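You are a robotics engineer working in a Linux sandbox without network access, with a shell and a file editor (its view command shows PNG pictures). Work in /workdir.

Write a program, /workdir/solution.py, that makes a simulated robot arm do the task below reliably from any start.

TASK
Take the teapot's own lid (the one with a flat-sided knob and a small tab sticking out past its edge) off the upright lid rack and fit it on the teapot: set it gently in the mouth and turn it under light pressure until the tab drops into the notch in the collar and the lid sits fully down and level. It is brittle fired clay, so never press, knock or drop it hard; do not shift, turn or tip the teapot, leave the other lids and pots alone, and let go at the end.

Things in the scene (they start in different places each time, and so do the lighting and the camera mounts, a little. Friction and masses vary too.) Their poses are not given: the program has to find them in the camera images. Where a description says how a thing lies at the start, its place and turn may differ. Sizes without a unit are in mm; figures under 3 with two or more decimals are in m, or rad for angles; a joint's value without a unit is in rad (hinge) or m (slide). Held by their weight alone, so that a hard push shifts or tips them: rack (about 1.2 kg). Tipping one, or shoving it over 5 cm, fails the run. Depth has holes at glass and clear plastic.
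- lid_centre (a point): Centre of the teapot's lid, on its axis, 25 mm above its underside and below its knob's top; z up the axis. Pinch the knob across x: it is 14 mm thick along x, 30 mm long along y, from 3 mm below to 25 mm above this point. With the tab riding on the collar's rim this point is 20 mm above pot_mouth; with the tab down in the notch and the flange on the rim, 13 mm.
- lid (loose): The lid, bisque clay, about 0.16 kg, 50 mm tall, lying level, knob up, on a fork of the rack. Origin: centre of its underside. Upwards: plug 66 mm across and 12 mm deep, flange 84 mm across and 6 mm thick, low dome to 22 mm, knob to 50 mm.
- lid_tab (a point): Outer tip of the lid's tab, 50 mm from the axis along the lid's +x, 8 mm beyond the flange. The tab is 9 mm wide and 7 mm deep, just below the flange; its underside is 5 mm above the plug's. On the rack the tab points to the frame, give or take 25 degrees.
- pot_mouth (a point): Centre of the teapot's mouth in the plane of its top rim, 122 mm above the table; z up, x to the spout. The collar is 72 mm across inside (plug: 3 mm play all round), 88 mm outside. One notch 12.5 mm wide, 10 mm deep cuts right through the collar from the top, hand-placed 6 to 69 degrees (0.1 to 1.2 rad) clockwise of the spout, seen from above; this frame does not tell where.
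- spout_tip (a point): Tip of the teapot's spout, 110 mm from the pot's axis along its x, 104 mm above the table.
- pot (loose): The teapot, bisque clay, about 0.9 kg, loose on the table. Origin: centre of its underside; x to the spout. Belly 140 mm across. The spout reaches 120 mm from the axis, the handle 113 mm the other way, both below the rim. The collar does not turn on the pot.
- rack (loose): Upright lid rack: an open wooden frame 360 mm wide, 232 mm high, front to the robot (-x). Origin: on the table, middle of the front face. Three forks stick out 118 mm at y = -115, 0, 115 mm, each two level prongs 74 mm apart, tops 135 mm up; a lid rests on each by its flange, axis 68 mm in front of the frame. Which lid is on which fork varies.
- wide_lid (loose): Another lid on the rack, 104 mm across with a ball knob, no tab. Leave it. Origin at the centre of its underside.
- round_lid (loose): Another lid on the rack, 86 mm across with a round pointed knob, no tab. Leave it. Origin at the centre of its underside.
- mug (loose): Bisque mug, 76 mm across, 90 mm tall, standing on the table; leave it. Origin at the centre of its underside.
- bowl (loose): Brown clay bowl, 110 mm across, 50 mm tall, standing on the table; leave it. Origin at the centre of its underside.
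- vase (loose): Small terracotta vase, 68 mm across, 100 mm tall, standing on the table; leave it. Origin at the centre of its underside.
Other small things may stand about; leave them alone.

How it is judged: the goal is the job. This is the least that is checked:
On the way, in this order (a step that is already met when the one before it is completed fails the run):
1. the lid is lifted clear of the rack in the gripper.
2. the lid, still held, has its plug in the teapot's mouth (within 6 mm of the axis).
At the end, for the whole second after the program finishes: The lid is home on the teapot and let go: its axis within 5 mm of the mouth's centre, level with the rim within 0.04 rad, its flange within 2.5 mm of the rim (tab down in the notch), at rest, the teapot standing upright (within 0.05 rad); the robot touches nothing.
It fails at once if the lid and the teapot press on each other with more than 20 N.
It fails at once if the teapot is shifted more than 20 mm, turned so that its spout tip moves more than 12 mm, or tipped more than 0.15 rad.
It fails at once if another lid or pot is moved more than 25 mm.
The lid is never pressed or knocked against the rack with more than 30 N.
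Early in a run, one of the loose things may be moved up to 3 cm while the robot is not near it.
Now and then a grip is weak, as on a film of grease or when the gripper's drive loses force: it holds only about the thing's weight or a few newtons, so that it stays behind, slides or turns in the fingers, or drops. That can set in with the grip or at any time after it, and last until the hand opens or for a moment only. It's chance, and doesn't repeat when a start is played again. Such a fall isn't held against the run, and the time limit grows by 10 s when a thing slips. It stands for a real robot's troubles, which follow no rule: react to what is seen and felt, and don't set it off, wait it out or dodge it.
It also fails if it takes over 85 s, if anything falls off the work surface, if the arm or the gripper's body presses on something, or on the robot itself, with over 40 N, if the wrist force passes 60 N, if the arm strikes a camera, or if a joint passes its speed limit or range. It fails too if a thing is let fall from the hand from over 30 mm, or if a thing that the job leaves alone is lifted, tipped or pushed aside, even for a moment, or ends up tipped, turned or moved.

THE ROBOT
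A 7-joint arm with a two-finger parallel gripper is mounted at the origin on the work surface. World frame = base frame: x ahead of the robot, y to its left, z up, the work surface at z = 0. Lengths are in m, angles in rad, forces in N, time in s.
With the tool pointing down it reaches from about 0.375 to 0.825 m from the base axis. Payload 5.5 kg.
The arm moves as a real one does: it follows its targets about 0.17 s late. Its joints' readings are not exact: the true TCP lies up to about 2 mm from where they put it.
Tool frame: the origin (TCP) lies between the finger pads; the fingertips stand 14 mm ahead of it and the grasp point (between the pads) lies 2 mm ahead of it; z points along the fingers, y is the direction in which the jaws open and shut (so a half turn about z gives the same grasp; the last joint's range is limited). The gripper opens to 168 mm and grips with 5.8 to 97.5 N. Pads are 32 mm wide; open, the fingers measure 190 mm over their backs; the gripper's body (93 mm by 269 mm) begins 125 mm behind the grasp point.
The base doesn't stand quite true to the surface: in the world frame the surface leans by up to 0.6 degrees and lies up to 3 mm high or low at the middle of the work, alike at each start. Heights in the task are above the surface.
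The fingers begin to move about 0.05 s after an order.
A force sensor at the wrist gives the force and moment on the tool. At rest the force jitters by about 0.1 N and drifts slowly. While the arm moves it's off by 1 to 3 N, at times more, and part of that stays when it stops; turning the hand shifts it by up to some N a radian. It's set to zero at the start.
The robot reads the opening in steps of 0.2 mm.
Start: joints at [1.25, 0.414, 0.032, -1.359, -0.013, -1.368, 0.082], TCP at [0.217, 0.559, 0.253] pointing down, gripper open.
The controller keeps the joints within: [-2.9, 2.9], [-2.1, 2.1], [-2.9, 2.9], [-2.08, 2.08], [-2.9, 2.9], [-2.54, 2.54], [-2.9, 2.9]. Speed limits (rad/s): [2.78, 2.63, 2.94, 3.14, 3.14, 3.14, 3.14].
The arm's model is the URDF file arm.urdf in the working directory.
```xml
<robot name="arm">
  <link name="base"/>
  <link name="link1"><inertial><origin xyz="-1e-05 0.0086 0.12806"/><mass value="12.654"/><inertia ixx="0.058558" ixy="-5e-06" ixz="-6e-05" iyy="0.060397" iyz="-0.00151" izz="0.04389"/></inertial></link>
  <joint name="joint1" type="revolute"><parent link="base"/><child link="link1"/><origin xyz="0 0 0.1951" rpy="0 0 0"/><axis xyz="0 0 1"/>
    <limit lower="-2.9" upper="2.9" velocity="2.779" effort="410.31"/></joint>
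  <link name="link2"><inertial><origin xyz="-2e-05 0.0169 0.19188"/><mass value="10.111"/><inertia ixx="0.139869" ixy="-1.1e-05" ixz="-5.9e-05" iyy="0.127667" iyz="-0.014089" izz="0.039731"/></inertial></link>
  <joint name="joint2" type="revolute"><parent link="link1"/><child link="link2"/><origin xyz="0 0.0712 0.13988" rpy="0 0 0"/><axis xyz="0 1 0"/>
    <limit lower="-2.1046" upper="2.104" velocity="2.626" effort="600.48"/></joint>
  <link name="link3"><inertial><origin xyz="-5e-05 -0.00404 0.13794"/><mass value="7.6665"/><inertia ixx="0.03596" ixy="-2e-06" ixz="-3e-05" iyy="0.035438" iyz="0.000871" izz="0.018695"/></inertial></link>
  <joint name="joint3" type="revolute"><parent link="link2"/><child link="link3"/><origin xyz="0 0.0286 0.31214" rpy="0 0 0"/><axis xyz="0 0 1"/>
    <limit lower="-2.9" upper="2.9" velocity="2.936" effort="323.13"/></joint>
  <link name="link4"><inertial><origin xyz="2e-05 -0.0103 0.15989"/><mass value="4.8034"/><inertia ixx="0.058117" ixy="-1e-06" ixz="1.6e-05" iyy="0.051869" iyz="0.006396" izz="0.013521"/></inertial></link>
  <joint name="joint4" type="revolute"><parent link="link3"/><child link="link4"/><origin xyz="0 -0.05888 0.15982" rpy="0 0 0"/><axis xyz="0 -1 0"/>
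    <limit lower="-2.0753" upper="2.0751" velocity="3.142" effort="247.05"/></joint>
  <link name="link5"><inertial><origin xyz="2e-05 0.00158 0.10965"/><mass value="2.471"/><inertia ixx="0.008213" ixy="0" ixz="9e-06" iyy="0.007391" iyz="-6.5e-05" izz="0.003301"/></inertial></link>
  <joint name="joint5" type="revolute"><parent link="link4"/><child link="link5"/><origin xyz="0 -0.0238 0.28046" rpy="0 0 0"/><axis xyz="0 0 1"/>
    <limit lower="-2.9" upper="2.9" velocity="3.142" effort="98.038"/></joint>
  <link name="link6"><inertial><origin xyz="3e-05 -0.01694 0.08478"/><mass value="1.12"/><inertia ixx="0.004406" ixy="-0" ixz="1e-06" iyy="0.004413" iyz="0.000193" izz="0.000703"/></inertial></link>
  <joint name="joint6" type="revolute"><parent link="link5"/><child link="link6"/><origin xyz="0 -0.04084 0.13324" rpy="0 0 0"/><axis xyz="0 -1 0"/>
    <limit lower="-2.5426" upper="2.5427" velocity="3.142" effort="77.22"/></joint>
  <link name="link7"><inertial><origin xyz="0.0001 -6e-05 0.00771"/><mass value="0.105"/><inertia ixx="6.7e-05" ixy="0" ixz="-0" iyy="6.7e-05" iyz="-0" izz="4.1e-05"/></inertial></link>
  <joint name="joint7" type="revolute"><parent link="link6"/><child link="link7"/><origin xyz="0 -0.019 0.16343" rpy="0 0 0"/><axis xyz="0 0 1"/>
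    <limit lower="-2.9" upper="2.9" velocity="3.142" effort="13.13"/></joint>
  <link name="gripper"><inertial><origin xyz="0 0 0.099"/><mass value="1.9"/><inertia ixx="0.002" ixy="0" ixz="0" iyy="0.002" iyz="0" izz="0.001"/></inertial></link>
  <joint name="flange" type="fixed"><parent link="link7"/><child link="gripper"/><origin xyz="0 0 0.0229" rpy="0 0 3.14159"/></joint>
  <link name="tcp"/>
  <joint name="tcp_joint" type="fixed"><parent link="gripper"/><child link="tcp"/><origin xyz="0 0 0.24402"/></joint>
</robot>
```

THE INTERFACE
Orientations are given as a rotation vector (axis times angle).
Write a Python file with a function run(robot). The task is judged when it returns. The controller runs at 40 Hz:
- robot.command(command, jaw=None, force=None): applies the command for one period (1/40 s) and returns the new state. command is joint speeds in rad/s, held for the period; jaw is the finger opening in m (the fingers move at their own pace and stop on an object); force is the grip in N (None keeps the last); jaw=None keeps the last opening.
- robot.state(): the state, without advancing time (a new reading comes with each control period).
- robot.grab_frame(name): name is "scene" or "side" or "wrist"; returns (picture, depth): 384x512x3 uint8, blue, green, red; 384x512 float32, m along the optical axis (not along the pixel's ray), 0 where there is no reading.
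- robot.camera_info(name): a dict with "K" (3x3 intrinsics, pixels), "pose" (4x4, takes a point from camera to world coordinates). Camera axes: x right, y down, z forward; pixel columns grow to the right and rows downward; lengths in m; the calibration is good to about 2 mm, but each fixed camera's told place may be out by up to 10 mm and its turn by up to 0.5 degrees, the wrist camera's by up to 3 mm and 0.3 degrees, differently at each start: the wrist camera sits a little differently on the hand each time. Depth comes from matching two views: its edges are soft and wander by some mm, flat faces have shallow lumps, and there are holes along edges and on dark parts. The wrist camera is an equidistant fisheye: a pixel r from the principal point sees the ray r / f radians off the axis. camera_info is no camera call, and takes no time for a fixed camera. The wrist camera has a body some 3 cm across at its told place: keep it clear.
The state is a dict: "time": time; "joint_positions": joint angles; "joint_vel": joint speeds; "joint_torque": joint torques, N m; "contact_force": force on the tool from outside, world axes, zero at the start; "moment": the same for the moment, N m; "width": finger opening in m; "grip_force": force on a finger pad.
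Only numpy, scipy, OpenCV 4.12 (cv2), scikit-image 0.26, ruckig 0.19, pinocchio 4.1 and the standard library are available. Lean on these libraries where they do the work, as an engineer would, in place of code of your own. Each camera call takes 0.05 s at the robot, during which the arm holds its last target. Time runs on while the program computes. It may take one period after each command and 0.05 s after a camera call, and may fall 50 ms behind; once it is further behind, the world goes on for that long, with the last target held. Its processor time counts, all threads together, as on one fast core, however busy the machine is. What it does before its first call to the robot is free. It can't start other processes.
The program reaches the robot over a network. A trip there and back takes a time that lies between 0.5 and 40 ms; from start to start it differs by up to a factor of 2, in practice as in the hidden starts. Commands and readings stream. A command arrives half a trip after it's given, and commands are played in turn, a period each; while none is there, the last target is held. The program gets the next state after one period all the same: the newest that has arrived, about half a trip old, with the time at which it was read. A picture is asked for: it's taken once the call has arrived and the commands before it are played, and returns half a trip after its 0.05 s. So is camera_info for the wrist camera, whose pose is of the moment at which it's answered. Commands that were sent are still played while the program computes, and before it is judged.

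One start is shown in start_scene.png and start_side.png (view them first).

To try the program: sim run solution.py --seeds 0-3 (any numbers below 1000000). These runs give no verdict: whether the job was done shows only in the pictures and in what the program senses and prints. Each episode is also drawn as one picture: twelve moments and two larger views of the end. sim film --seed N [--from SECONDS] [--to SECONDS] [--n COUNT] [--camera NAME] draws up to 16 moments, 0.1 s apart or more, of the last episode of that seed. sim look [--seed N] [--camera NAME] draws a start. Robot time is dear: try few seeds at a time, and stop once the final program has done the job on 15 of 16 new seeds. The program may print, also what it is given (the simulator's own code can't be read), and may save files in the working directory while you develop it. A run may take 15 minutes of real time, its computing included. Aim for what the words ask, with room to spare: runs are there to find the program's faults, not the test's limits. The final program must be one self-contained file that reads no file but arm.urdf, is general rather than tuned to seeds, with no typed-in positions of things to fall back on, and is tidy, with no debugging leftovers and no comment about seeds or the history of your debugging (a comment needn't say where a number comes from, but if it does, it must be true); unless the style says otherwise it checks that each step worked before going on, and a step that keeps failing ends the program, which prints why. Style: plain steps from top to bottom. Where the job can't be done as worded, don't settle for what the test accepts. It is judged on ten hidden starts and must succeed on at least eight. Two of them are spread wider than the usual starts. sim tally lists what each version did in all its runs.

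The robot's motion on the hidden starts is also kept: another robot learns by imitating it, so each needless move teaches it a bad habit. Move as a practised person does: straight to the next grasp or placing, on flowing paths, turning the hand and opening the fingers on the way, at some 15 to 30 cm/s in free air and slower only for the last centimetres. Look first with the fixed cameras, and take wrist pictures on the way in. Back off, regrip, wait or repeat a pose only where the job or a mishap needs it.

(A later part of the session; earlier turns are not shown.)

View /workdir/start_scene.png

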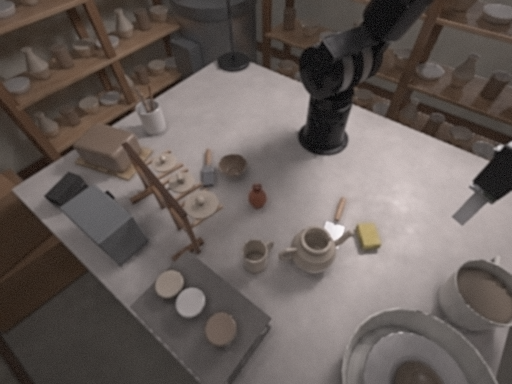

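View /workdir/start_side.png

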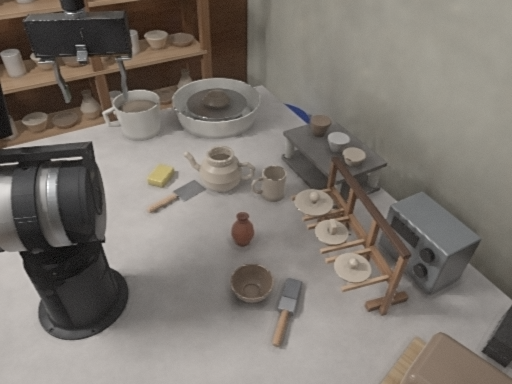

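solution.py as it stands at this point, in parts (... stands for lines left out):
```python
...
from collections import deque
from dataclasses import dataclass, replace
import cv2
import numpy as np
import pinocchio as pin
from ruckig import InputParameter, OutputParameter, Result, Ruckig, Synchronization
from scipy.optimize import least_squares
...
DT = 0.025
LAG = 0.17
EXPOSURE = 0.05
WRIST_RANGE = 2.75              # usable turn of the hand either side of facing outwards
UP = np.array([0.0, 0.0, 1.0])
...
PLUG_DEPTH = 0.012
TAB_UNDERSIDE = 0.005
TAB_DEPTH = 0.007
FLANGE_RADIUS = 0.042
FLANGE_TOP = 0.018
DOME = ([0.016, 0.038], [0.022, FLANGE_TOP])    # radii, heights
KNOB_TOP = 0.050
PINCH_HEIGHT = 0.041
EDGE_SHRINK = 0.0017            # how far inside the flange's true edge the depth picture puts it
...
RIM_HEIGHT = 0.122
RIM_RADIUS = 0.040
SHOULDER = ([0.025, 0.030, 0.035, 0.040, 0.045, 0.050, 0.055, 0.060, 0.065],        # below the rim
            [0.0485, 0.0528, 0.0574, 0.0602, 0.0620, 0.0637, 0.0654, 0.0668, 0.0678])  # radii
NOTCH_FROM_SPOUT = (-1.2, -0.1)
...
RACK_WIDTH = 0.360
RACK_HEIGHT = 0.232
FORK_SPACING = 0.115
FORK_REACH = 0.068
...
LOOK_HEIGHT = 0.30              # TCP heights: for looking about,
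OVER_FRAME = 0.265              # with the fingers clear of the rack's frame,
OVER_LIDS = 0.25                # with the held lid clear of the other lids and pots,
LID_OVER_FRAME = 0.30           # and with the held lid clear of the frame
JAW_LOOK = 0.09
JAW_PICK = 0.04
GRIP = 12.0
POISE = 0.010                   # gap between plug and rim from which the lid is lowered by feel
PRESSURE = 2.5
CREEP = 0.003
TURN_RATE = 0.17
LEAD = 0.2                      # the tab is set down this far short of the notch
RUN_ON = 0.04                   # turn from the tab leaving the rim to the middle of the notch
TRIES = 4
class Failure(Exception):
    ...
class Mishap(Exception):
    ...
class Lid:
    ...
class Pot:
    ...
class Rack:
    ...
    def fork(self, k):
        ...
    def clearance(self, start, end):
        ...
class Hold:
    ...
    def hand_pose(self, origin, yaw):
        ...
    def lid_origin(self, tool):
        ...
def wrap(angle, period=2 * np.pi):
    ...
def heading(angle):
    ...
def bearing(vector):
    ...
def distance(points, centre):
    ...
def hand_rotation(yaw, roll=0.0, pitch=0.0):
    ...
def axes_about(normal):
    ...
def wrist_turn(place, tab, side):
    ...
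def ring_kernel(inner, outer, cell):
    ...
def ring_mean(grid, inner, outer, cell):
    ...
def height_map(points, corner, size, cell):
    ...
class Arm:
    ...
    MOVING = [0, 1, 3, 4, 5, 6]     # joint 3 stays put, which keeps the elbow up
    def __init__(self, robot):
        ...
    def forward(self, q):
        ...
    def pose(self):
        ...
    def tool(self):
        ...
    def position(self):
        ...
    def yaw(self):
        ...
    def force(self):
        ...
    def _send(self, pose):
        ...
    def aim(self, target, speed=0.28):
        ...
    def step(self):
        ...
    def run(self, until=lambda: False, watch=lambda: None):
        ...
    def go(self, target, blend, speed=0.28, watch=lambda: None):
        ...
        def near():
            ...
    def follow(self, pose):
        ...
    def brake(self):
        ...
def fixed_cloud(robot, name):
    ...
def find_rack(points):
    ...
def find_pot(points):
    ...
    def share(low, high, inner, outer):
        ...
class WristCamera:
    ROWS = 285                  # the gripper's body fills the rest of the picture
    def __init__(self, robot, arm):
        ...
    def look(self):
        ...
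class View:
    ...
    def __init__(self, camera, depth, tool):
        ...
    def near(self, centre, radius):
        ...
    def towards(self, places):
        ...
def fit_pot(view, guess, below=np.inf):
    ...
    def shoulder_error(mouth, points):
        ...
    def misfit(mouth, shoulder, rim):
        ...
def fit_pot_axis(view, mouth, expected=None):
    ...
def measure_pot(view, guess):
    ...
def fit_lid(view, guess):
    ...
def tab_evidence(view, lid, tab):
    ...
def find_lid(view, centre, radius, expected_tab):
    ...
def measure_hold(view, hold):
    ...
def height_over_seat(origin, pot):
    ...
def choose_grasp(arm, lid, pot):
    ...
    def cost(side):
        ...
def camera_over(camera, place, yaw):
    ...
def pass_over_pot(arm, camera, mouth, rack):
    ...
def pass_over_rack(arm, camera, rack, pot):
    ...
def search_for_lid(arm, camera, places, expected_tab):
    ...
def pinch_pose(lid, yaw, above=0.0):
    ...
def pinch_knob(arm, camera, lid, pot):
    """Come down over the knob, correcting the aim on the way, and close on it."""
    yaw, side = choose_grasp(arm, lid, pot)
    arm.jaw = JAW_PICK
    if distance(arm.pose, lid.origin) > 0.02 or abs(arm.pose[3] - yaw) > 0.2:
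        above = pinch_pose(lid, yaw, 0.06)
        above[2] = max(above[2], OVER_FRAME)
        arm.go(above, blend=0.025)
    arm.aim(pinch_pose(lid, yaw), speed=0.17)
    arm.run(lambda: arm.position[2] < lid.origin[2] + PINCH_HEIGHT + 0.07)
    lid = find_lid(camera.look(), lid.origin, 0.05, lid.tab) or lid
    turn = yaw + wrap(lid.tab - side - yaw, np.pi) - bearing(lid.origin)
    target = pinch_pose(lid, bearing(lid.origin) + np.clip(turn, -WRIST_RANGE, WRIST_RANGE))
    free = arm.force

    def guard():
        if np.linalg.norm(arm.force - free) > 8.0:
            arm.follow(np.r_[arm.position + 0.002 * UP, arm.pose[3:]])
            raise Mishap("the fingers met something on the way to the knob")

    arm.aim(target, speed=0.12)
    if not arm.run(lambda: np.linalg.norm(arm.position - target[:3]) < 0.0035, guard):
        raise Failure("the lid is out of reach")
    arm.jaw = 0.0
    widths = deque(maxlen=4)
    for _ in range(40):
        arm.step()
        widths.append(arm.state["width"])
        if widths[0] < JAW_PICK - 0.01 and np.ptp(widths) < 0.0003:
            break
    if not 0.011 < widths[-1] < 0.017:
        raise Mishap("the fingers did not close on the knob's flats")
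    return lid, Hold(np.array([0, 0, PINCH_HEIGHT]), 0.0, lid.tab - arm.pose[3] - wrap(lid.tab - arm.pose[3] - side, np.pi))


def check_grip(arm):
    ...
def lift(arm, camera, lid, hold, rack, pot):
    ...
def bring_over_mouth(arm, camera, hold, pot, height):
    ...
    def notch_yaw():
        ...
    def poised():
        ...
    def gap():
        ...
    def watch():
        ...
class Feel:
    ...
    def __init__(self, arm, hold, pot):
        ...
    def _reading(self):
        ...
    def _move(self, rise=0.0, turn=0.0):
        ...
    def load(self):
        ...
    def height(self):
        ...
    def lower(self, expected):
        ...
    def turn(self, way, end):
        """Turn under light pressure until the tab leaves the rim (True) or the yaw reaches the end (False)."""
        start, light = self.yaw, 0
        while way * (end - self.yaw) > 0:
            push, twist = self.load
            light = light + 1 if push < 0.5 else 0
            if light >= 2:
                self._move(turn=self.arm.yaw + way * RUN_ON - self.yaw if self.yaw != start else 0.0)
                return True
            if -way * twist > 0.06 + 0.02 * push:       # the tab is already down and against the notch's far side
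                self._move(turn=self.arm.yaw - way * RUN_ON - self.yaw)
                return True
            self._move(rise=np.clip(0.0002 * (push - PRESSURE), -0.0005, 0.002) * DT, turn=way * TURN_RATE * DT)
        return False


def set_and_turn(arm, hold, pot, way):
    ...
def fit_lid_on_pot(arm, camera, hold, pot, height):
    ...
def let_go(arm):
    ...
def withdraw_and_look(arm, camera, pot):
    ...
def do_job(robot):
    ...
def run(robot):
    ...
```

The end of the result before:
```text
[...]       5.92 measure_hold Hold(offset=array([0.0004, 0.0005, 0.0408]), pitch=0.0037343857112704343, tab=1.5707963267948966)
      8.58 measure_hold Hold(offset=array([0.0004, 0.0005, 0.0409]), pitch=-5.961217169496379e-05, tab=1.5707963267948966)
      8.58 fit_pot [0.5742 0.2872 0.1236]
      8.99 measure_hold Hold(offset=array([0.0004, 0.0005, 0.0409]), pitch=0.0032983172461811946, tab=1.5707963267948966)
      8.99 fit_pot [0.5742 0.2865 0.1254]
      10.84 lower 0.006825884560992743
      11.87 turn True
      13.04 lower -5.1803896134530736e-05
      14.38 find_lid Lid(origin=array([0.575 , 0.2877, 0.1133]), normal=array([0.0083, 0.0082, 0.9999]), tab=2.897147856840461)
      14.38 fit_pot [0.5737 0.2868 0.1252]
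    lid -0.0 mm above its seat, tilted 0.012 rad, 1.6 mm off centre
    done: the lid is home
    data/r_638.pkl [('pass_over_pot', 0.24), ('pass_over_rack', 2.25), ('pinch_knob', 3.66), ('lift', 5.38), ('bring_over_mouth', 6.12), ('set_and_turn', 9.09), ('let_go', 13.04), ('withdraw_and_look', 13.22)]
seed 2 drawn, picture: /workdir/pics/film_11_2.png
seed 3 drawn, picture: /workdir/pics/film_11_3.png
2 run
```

```bash
cd /workdir; cat > plot.py <<'E'
import sys,pickle,numpy as np,cv2,pinocchio as pin
m=pin.buildModelFromUrdf('arm.urdf');dd=m.createData();f=m.getFrameId('tcp')
def fk(q):pin.framesForwardKinematics(m,dd,q);return dd.oMf[f].homogeneous.copy()
def panel(x,ys,w,h,xr,yr,title,gx,gy):
    im=np.full((h,w,3),255,np.uint8)
    X=lambda v:((np.asarray(v)-xr[0])/(xr[1]-xr[0])*w).astype(int);Y=lambda v:(h-(np.asarray(v)-yr[0])/(yr[1]-yr[0])*h).astype(int)
    for g in np.arange(np.ceil(xr[0]/gx)*gx,xr[1],gx):cv2.line(im,(int(X(g)),0),(int(X(g)),h),(225,)*3);cv2.putText(im,'%g'%round(g,3),(int(X(g)),h-3),0,0.3,(0,0,0))
    for g in np.arange(np.ceil(yr[0]/gy)*gy,yr[1],gy):cv2.line(im,(0,int(Y(g))),(w,int(Y(g))),(225,)*3);cv2.putText(im,'%g'%round(g,3),(0,int(Y(g))),0,0.3,(0,0,0))
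    for y,c in zip(ys,[(200,0,0),(0,0,220),(0,150,0),(0,140,220)]):cv2.polylines(im,[np.c_[X(x),Y(y)].astype(np.int32)],False,c,1,cv2.LINE_AA)
    cv2.putText(im,title,(40,12),0,0.4,(0,0,0));cv2.rectangle(im,(0,0),(w-1,h-1),(0,0,0));return im
rows=[]
for n in sys.argv[1:]:
    R=pickle.load(open('data/r_%s.pkl'%n,'rb'));S=[t[0] for t in R['ticks']];t=np.array([s['time'] for s in S]);T=np.array([fk(s['joint_positions']) for s in S]);p=T[:,:3,3]
    v=np.linalg.norm(np.gradient(p,t+np.arange(len(t))*1e-6,axis=0),axis=1);F=np.array([s['contact_force'] for s in S]);M=np.array([s['moment'] for s in S]);q7=np.array([s['joint_positions'][6] for s in S]);w=np.array([s['width'] for s in S])
    xr=(0,t[-1])
    a=np.vstack([panel(-p[:,1],[p[:,0]],450,250,(-0.6,0.4),(0.2,0.755),n+' top',0.1,0.1),panel(-p[:,1],[p[:,2]],450,150,(-0.6,0.4),(0.0,0.333),'side',0.1,0.1)])
    b=np.vstack([panel(t,[v,p[:,2],0.2+q7/15,w],1150,200,xr,(0,0.4),'speed z q7 width',1,0.1),panel(t,[F[:,2],F[:,0],F[:,1],M[:,2]*20],1150,200,xr,(-4,8),'Fz Fx Fy 20Mz',1,2)])
    rows.append(np.hstack([a,b]))
cv2.imwrite('data/p.png',np.vstack(rows))
E
python3 plot.py 5334 638
```

View /workdir/data/p.png

View /workdir/pics/film_11_3.png

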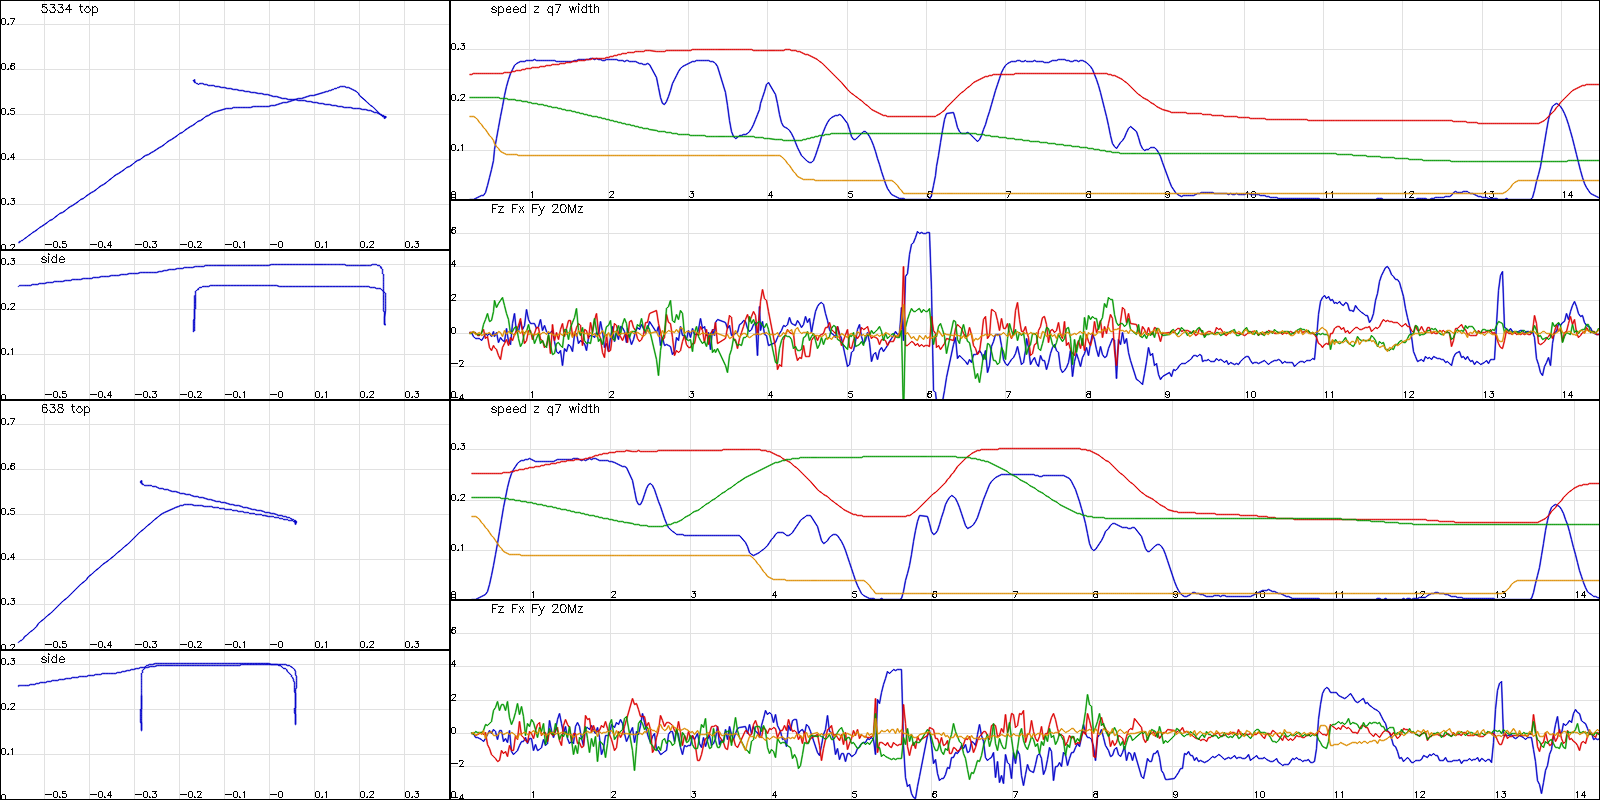

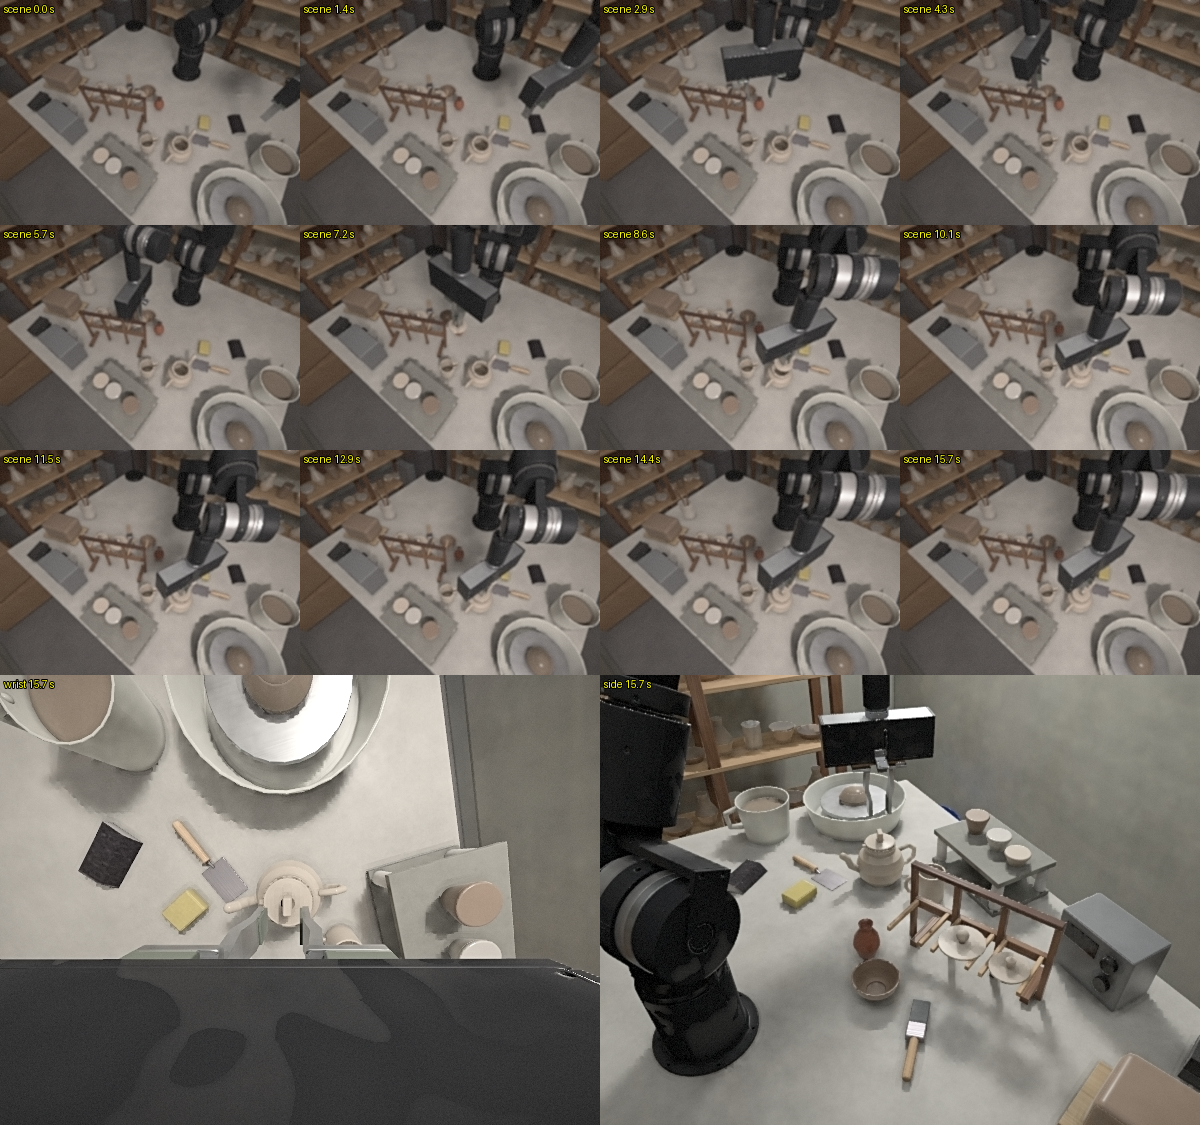

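```bash
cd /workdir; python3 - <<'E'
s=open('solution.py').read()
def rep(a,b):
    global s
    assert s.count(a)==1,a
    s=s.replace(a,b)
rep("""    arm.jaw = 0.0
    widths""","""    arm.jaw = 0.0
    arm.aim(target + [0, 0, 0.0012, 0, 0, 0])       # stop sinking before the pads bite
    widths""")
rep("np.clip(0.0002 * (push - PRESSURE), -0.0005, 0.002)","np.clip(0.0003 * (push - PRESSURE), -0.0003, 0.002)")
open('solution.py','w').write(s)
E
cat solution.py devtail.py > dev.py; sim run dev.py --seeds 4-9 | grep -v "fit_pot\|find_rack\|drawn\|printed"
```

```text
seed 4: ran (16.33 s, 0.13 s of it while the program computed)
  peaks (forces smoothed over 0.04 s; joint_speed as a share of its limit): {'wrist_N': 5.88, 'joint_speed': 0.39}
      2.31 measure_pot Pot(mouth=array([0.5969, 0.2781, 0.1212]), axis=0.910304196429546, notch=3.897062065219999)
      3.25 find_lid None
      3.88 find_lid None
      4.53 find_lid Lid(origin=array([ 0.5049, -0.2974,  0.1241]), normal=array([ 0.0074, -0.0014,  1.    ]), tab=-0.6023051511946709)
      5.43 find_lid Lid(origin=array([ 0.5055, -0.2965,  0.124 ]), normal=array([0.0055, 0.0041, 1.    ]), tab=-0.5659821556475653)
      6.78 measure_hold Hold(offset=array([0.0005, 0.0009, 0.0424]), pitch=0.006557357370709846, tab=-1.5707963267948966)
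      9.63 measure_hold Hold(offset=array([0.0004, 0.001 , 0.0423]), pitch=0.011912929428413651, tab=-1.5707963267948966)
      10.03 measure_hold Hold(offset=array([0.0004, 0.0009, 0.0424]), pitch=0.009687705871446014, tab=-1.5707963267948966)
      11.72 lower 0.0077804294696384585
      12.82 turn True
      13.70 lower 0.0010657004511539364
      15.03 find_lid Lid(origin=array([0.5972, 0.2761, 0.1098]), normal=array([ 0.0078, -0.0117,  0.9999]), tab=3.8193687481169025)
    lid 0.8 mm above its seat, tilted 0.014 rad, 0.6 mm off centre
    done: the lid is home
    data/r_2174.pkl [('pass_over_pot', 0.25), ('pass_over_rack', 2.31), ('pinch_knob', 4.53), ('lift', 6.23), ('bring_over_mouth', 6.78), ('set_and_turn', 10.03), ('let_go', 13.7), ('withdraw_and_look', 13.88)]
seed 5: ran (14.52 s, 0.18 s of it while the program computed)
  peaks (forces smoothed over 0.04 s; joint_speed as a share of its limit): {'wrist_N': 5.53, 'joint_speed': 0.34}
      2.38 measure_pot Pot(mouth=array([0.4794, 0.2256, 0.1207]), axis=1.6434238423476482, notch=0.5184548550522405)
      2.73 find_lid None
      3.46 find_lid Lid(origin=array([ 0.5142, -0.0556,  0.1219]), normal=array([-0.0014,  0.0095,  1.    ]), tab=0.008402365728053418)
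      4.28 find_lid Lid(origin=array([ 0.5145, -0.0569,  0.1224]), normal=array([-0.0025,  0.0007,  1.    ]), tab=-0.10919467117569948)
      5.67 measure_hold Hold(offset=array([0.0009, 0.0016, 0.0417]), pitch=0.00707623250692604, tab=-1.5707963267948966)
      7.42 measure_hold Hold(offset=array([0.001 , 0.0018, 0.0418]), pitch=0.004493353207324481, tab=-1.5707963267948966)
      7.83 measure_hold Hold(offset=array([0.001 , 0.0018, 0.0417]), pitch=0.009406437335816665, tab=-1.5707963267948966)
      9.75 lower 0.007177867420599754
      10.97 turn True
      11.93 lower 0.0006348325544270339
      13.22 find_lid Lid(origin=array([0.4771, 0.2269, 0.109 ]), normal=array([-0.0027,  0.0034,  1.    ]), tab=0.48743046366677567)
    lid 0.1 mm above its seat, tilted 0.004 rad, 0.7 mm off centre
    done: the lid is home
    data/r_7551.pkl [('pass_over_pot', 0.29), ('pass_over_rack', 2.38), ('pinch_knob', 3.46), ('lift', 5.16), ('bring_over_mouth', 5.67), ('set_and_turn', 7.9), ('let_go', 11.93), ('withdraw_and_look', 12.07)]
seed 6: ran (15.56 s, 0.3 s of it while the program computed)
  peaks (forces smoothed over 0.04 s; joint_speed as a share of its limit): {'wrist_N': 3.32, 'joint_speed': 0.49}
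      1.67 measure_pot Pot(mouth=array([0.4038, 0.4076, 0.1239]), axis=0.330211926347731, notch=2.3944490637130045)
      3.47 find_lid Lid(origin=array([ 0.5063, -0.1266,  0.1253]), normal=array([-0.0013, -0.0034,  1.    ]), tab=-0.05189078507521039)
      4.65 find_lid Lid(origin=array([ 0.5074, -0.1263,  0.1252]), normal=array([ 0.001 , -0.0029,  1.    ]), tab=-0.1755034985821735)
      6.03 measure_hold Hold(offset=array([0.0005, 0.0011, 0.0432]), pitch=0.003748866459855881, tab=1.5707963267948966)
      8.71 measure_hold Hold(offset=array([0.0003, 0.0015, 0.0432]), pitch=0.002644637885412091, tab=1.5707963267948966)
      9.11 measure_hold Hold(offset=array([0.0004, 0.0014, 0.0432]), pitch=0.0043861440046907415, tab=1.5707963267948966)
      10.83 lower 0.007292699820773366
      12.01 turn True
      12.91 lower 0.0005429811687551606
      14.21 find_lid Lid(origin=array([0.4042, 0.4078, 0.1128]), normal=array([0.0119, 0.0038, 0.9999]), tab=2.3879547713264166)
    lid 0.0 mm above its seat, tilted 0.013 rad, 1.3 mm off centre
    done: the lid is home
    data/r_1432.pkl [('pass_over_pot', 0.31), ('pass_over_rack', 1.67), ('pinch_knob', 3.47), ('lift', 5.53), ('bring_over_mouth', 6.03), ('set_and_turn', 9.11), ('let_go', 12.91), ('withdraw_and_look', 13.06)]
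seed 7: ran (15.42 s, 0.15 s of it while the program computed)
  peaks (forces smoothed over 0.04 s; joint_speed as a share of its limit): {'wrist_N': 5.85, 'joint_speed': 0.2}
      2.62 measure_pot Pot(mouth=array([0.585 , 0.1726, 0.122 ]), axis=1.1252533159267029, notch=0.5850719354277066)
      3.46 find_lid None
      4.12 find_lid Lid(origin=array([ 0.64  , -0.1274,  0.1241]), normal=array([0.0034, 0.0031, 1.    ]), tab=-0.14854056774210012)
      5.55 find_lid Lid(origin=array([ 0.6394, -0.1273,  0.1246]), normal=array([0.002, 0.007, 1.   ]), tab=-0.1635543581255039)
      6.89 measure_hold Hold(offset=array([0.0011, 0.0003, 0.042 ]), pitch=0.01030547660381186, tab=-1.5707963267948966)
      8.72 measure_hold Hold(offset=array([-0.0002, -0.    ,  0.0476]), pitch=0.015903130121861474, tab=-1.5707963267948966)
      9.09 measure_hold Hold(offset=array([0.0003, 0.0001, 0.0477]), pitch=0.01704150229403712, tab=-1.5707963267948966)
      10.74 lower 0.007983859568571866
      11.92 turn True
      12.79 lower 0.001338382871303695
      14.12 find_lid Lid(origin=array([0.5858, 0.1732, 0.1109]), normal=array([-0.0051,  0.012 ,  0.9999]), tab=0.6158216611267632)
    lid 0.7 mm above its seat, tilted 0.013 rad, 0.5 mm off centre
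    done: the lid is home
    data/r_6116.pkl [('pass_over_pot', 0.27), ('pass_over_rack', 2.62), ('pinch_knob', 4.12), ('lift', 6.35), ('bring_over_mouth', 6.89), ('set_and_turn', 9.17), ('let_go', 12.79), ('withdraw_and_look', 12.97)]
seed 8: ran (21.18 s, 0.14 s of it while the program computed)
  peaks (forces smoothed over 0.04 s; joint_speed as a share of its limit): {'wrist_N': 3.61, 'joint_speed': 0.54}
      2.34 measure_pot Pot(mouth=array([0.4709, 0.2223, 0.1228]), axis=0.18495103543705987, notch=-0.8777515038605491)
      3.06 find_lid None
      3.67 find_lid Lid(origin=array([ 0.5277, -0.1579,  0.125 ]), normal=array([-0.0011,  0.0074,  1.    ]), tab=0.20076672264448847)
      4.50 find_lid Lid(origin=array([ 0.5283, -0.1589,  0.1252]), normal=array([0.001 , 0.0021, 1.    ]), tab=0.2005241949681138)
      5.81 measure_hold Hold(offset=array([0.0017, 0.0001, 0.0636]), pitch=0.011457757647902835, tab=-1.5707963267948966)
    the lid slid in the fingers as it was lifted: taking it afresh
      9.47 find_lid Lid(origin=array([ 0.5288, -0.1582,  0.1251]), normal=array([-0.0038,  0.0044,  1.    ]), tab=0.21255598716979174)
      10.63 find_lid Lid(origin=array([ 0.5281, -0.1586,  0.1252]), normal=array([0.0004, 0.002 , 1.    ]), tab=0.1468630953597203)
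      11.97 measure_hold Hold(offset=array([0.0009, 0.0001, 0.0421]), pitch=0.006963915920673802, tab=-1.5707963267948966)
      14.63 measure_hold Hold(offset=array([0.0011, 0.0004, 0.0421]), pitch=0.003664076248142656, tab=-1.5707963267948966)
      15.05 measure_hold Hold(offset=array([0.0009, 0.0002, 0.042 ]), pitch=0.007018747577006749, tab=-1.5707963267948966)
      16.68 lower 0.007735467575248081
      17.73 turn True
      18.55 lower 0.0011571831931580373
      19.88 find_lid Lid(origin=array([0.4706, 0.2222, 0.1116]), normal=array([0.009 , 0.0069, 0.9999]), tab=-0.8735197567233458)
    lid 0.5 mm above its seat, tilted 0.011 rad, 0.5 mm off centre
    done: the lid is home
    data/r_393.pkl [('pass_over_pot', 0.26), ('pass_over_rack', 2.34), ('pinch_knob', 3.67), ('lift', 5.28), ('let_go', 7.48), ('search_for_lid', 7.71), ('pinch_knob', 9.47), ('lift', 11.43), ('bring_over_mouth', 12.17), ('set_and_turn', 15.05), ('let_go', 18.55), ('withdraw_and_look', 18.73)]
seed 9: ran (17.31 s, 0.07 s of it while the program computed)
  peaks (forces smoothed over 0.04 s; joint_speed as a share of its limit): {'wrist_N': 3.31, 'joint_speed': 0.54}
      2.75 measure_pot Pot(mouth=array([0.605 , 0.1081, 0.1255]), axis=0.4992593328889328, notch=3.354851620204215)
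      4.12 find_lid Lid(origin=array([ 0.5068, -0.4127,  0.1275]), normal=array([-0.0016,  0.0076,  1.    ]), tab=0.4273538754558537)
      5.80 find_lid Lid(origin=array([ 0.5111, -0.4132,  0.1277]), normal=array([-0.0027,  0.0038,  1.    ]), tab=0.3828726518979657)
      7.21 measure_hold Hold(offset=array([-0.0003,  0.0019,  0.0423]), pitch=-0.004580921828209497, tab=1.5707963267948966)
      10.37 measure_hold Hold(offset=array([-0.0002,  0.002 ,  0.0423]), pitch=-0.0034815069591363993, tab=1.5707963267948966)
      10.78 measure_hold Hold(offset=array([0.0001, 0.0023, 0.0423]), pitch=-7.956619043920232e-05, tab=1.5707963267948966)
      12.78 lower 0.007027045403920365
      13.50 turn True
      14.68 lower 0.00011103811883951542
      16.01 find_lid Lid(origin=array([0.604 , 0.1092, 0.1132]), normal=array([-0.0008,  0.0069,  1.    ]), tab=3.293079247477337)
    lid 0.5 mm above its seat, tilted 0.007 rad, 0.3 mm off centre
    done: the lid is home
    data/r_5702.pkl [('pass_over_pot', 0.19), ('pass_over_rack', 2.75), ('pinch_knob', 4.12), ('lift', 6.67), ('bring_over_mouth', 7.41), ('set_and_turn', 10.88), ('let_go', 14.68), ('withdraw_and_look', 14.85)]
6 run
```

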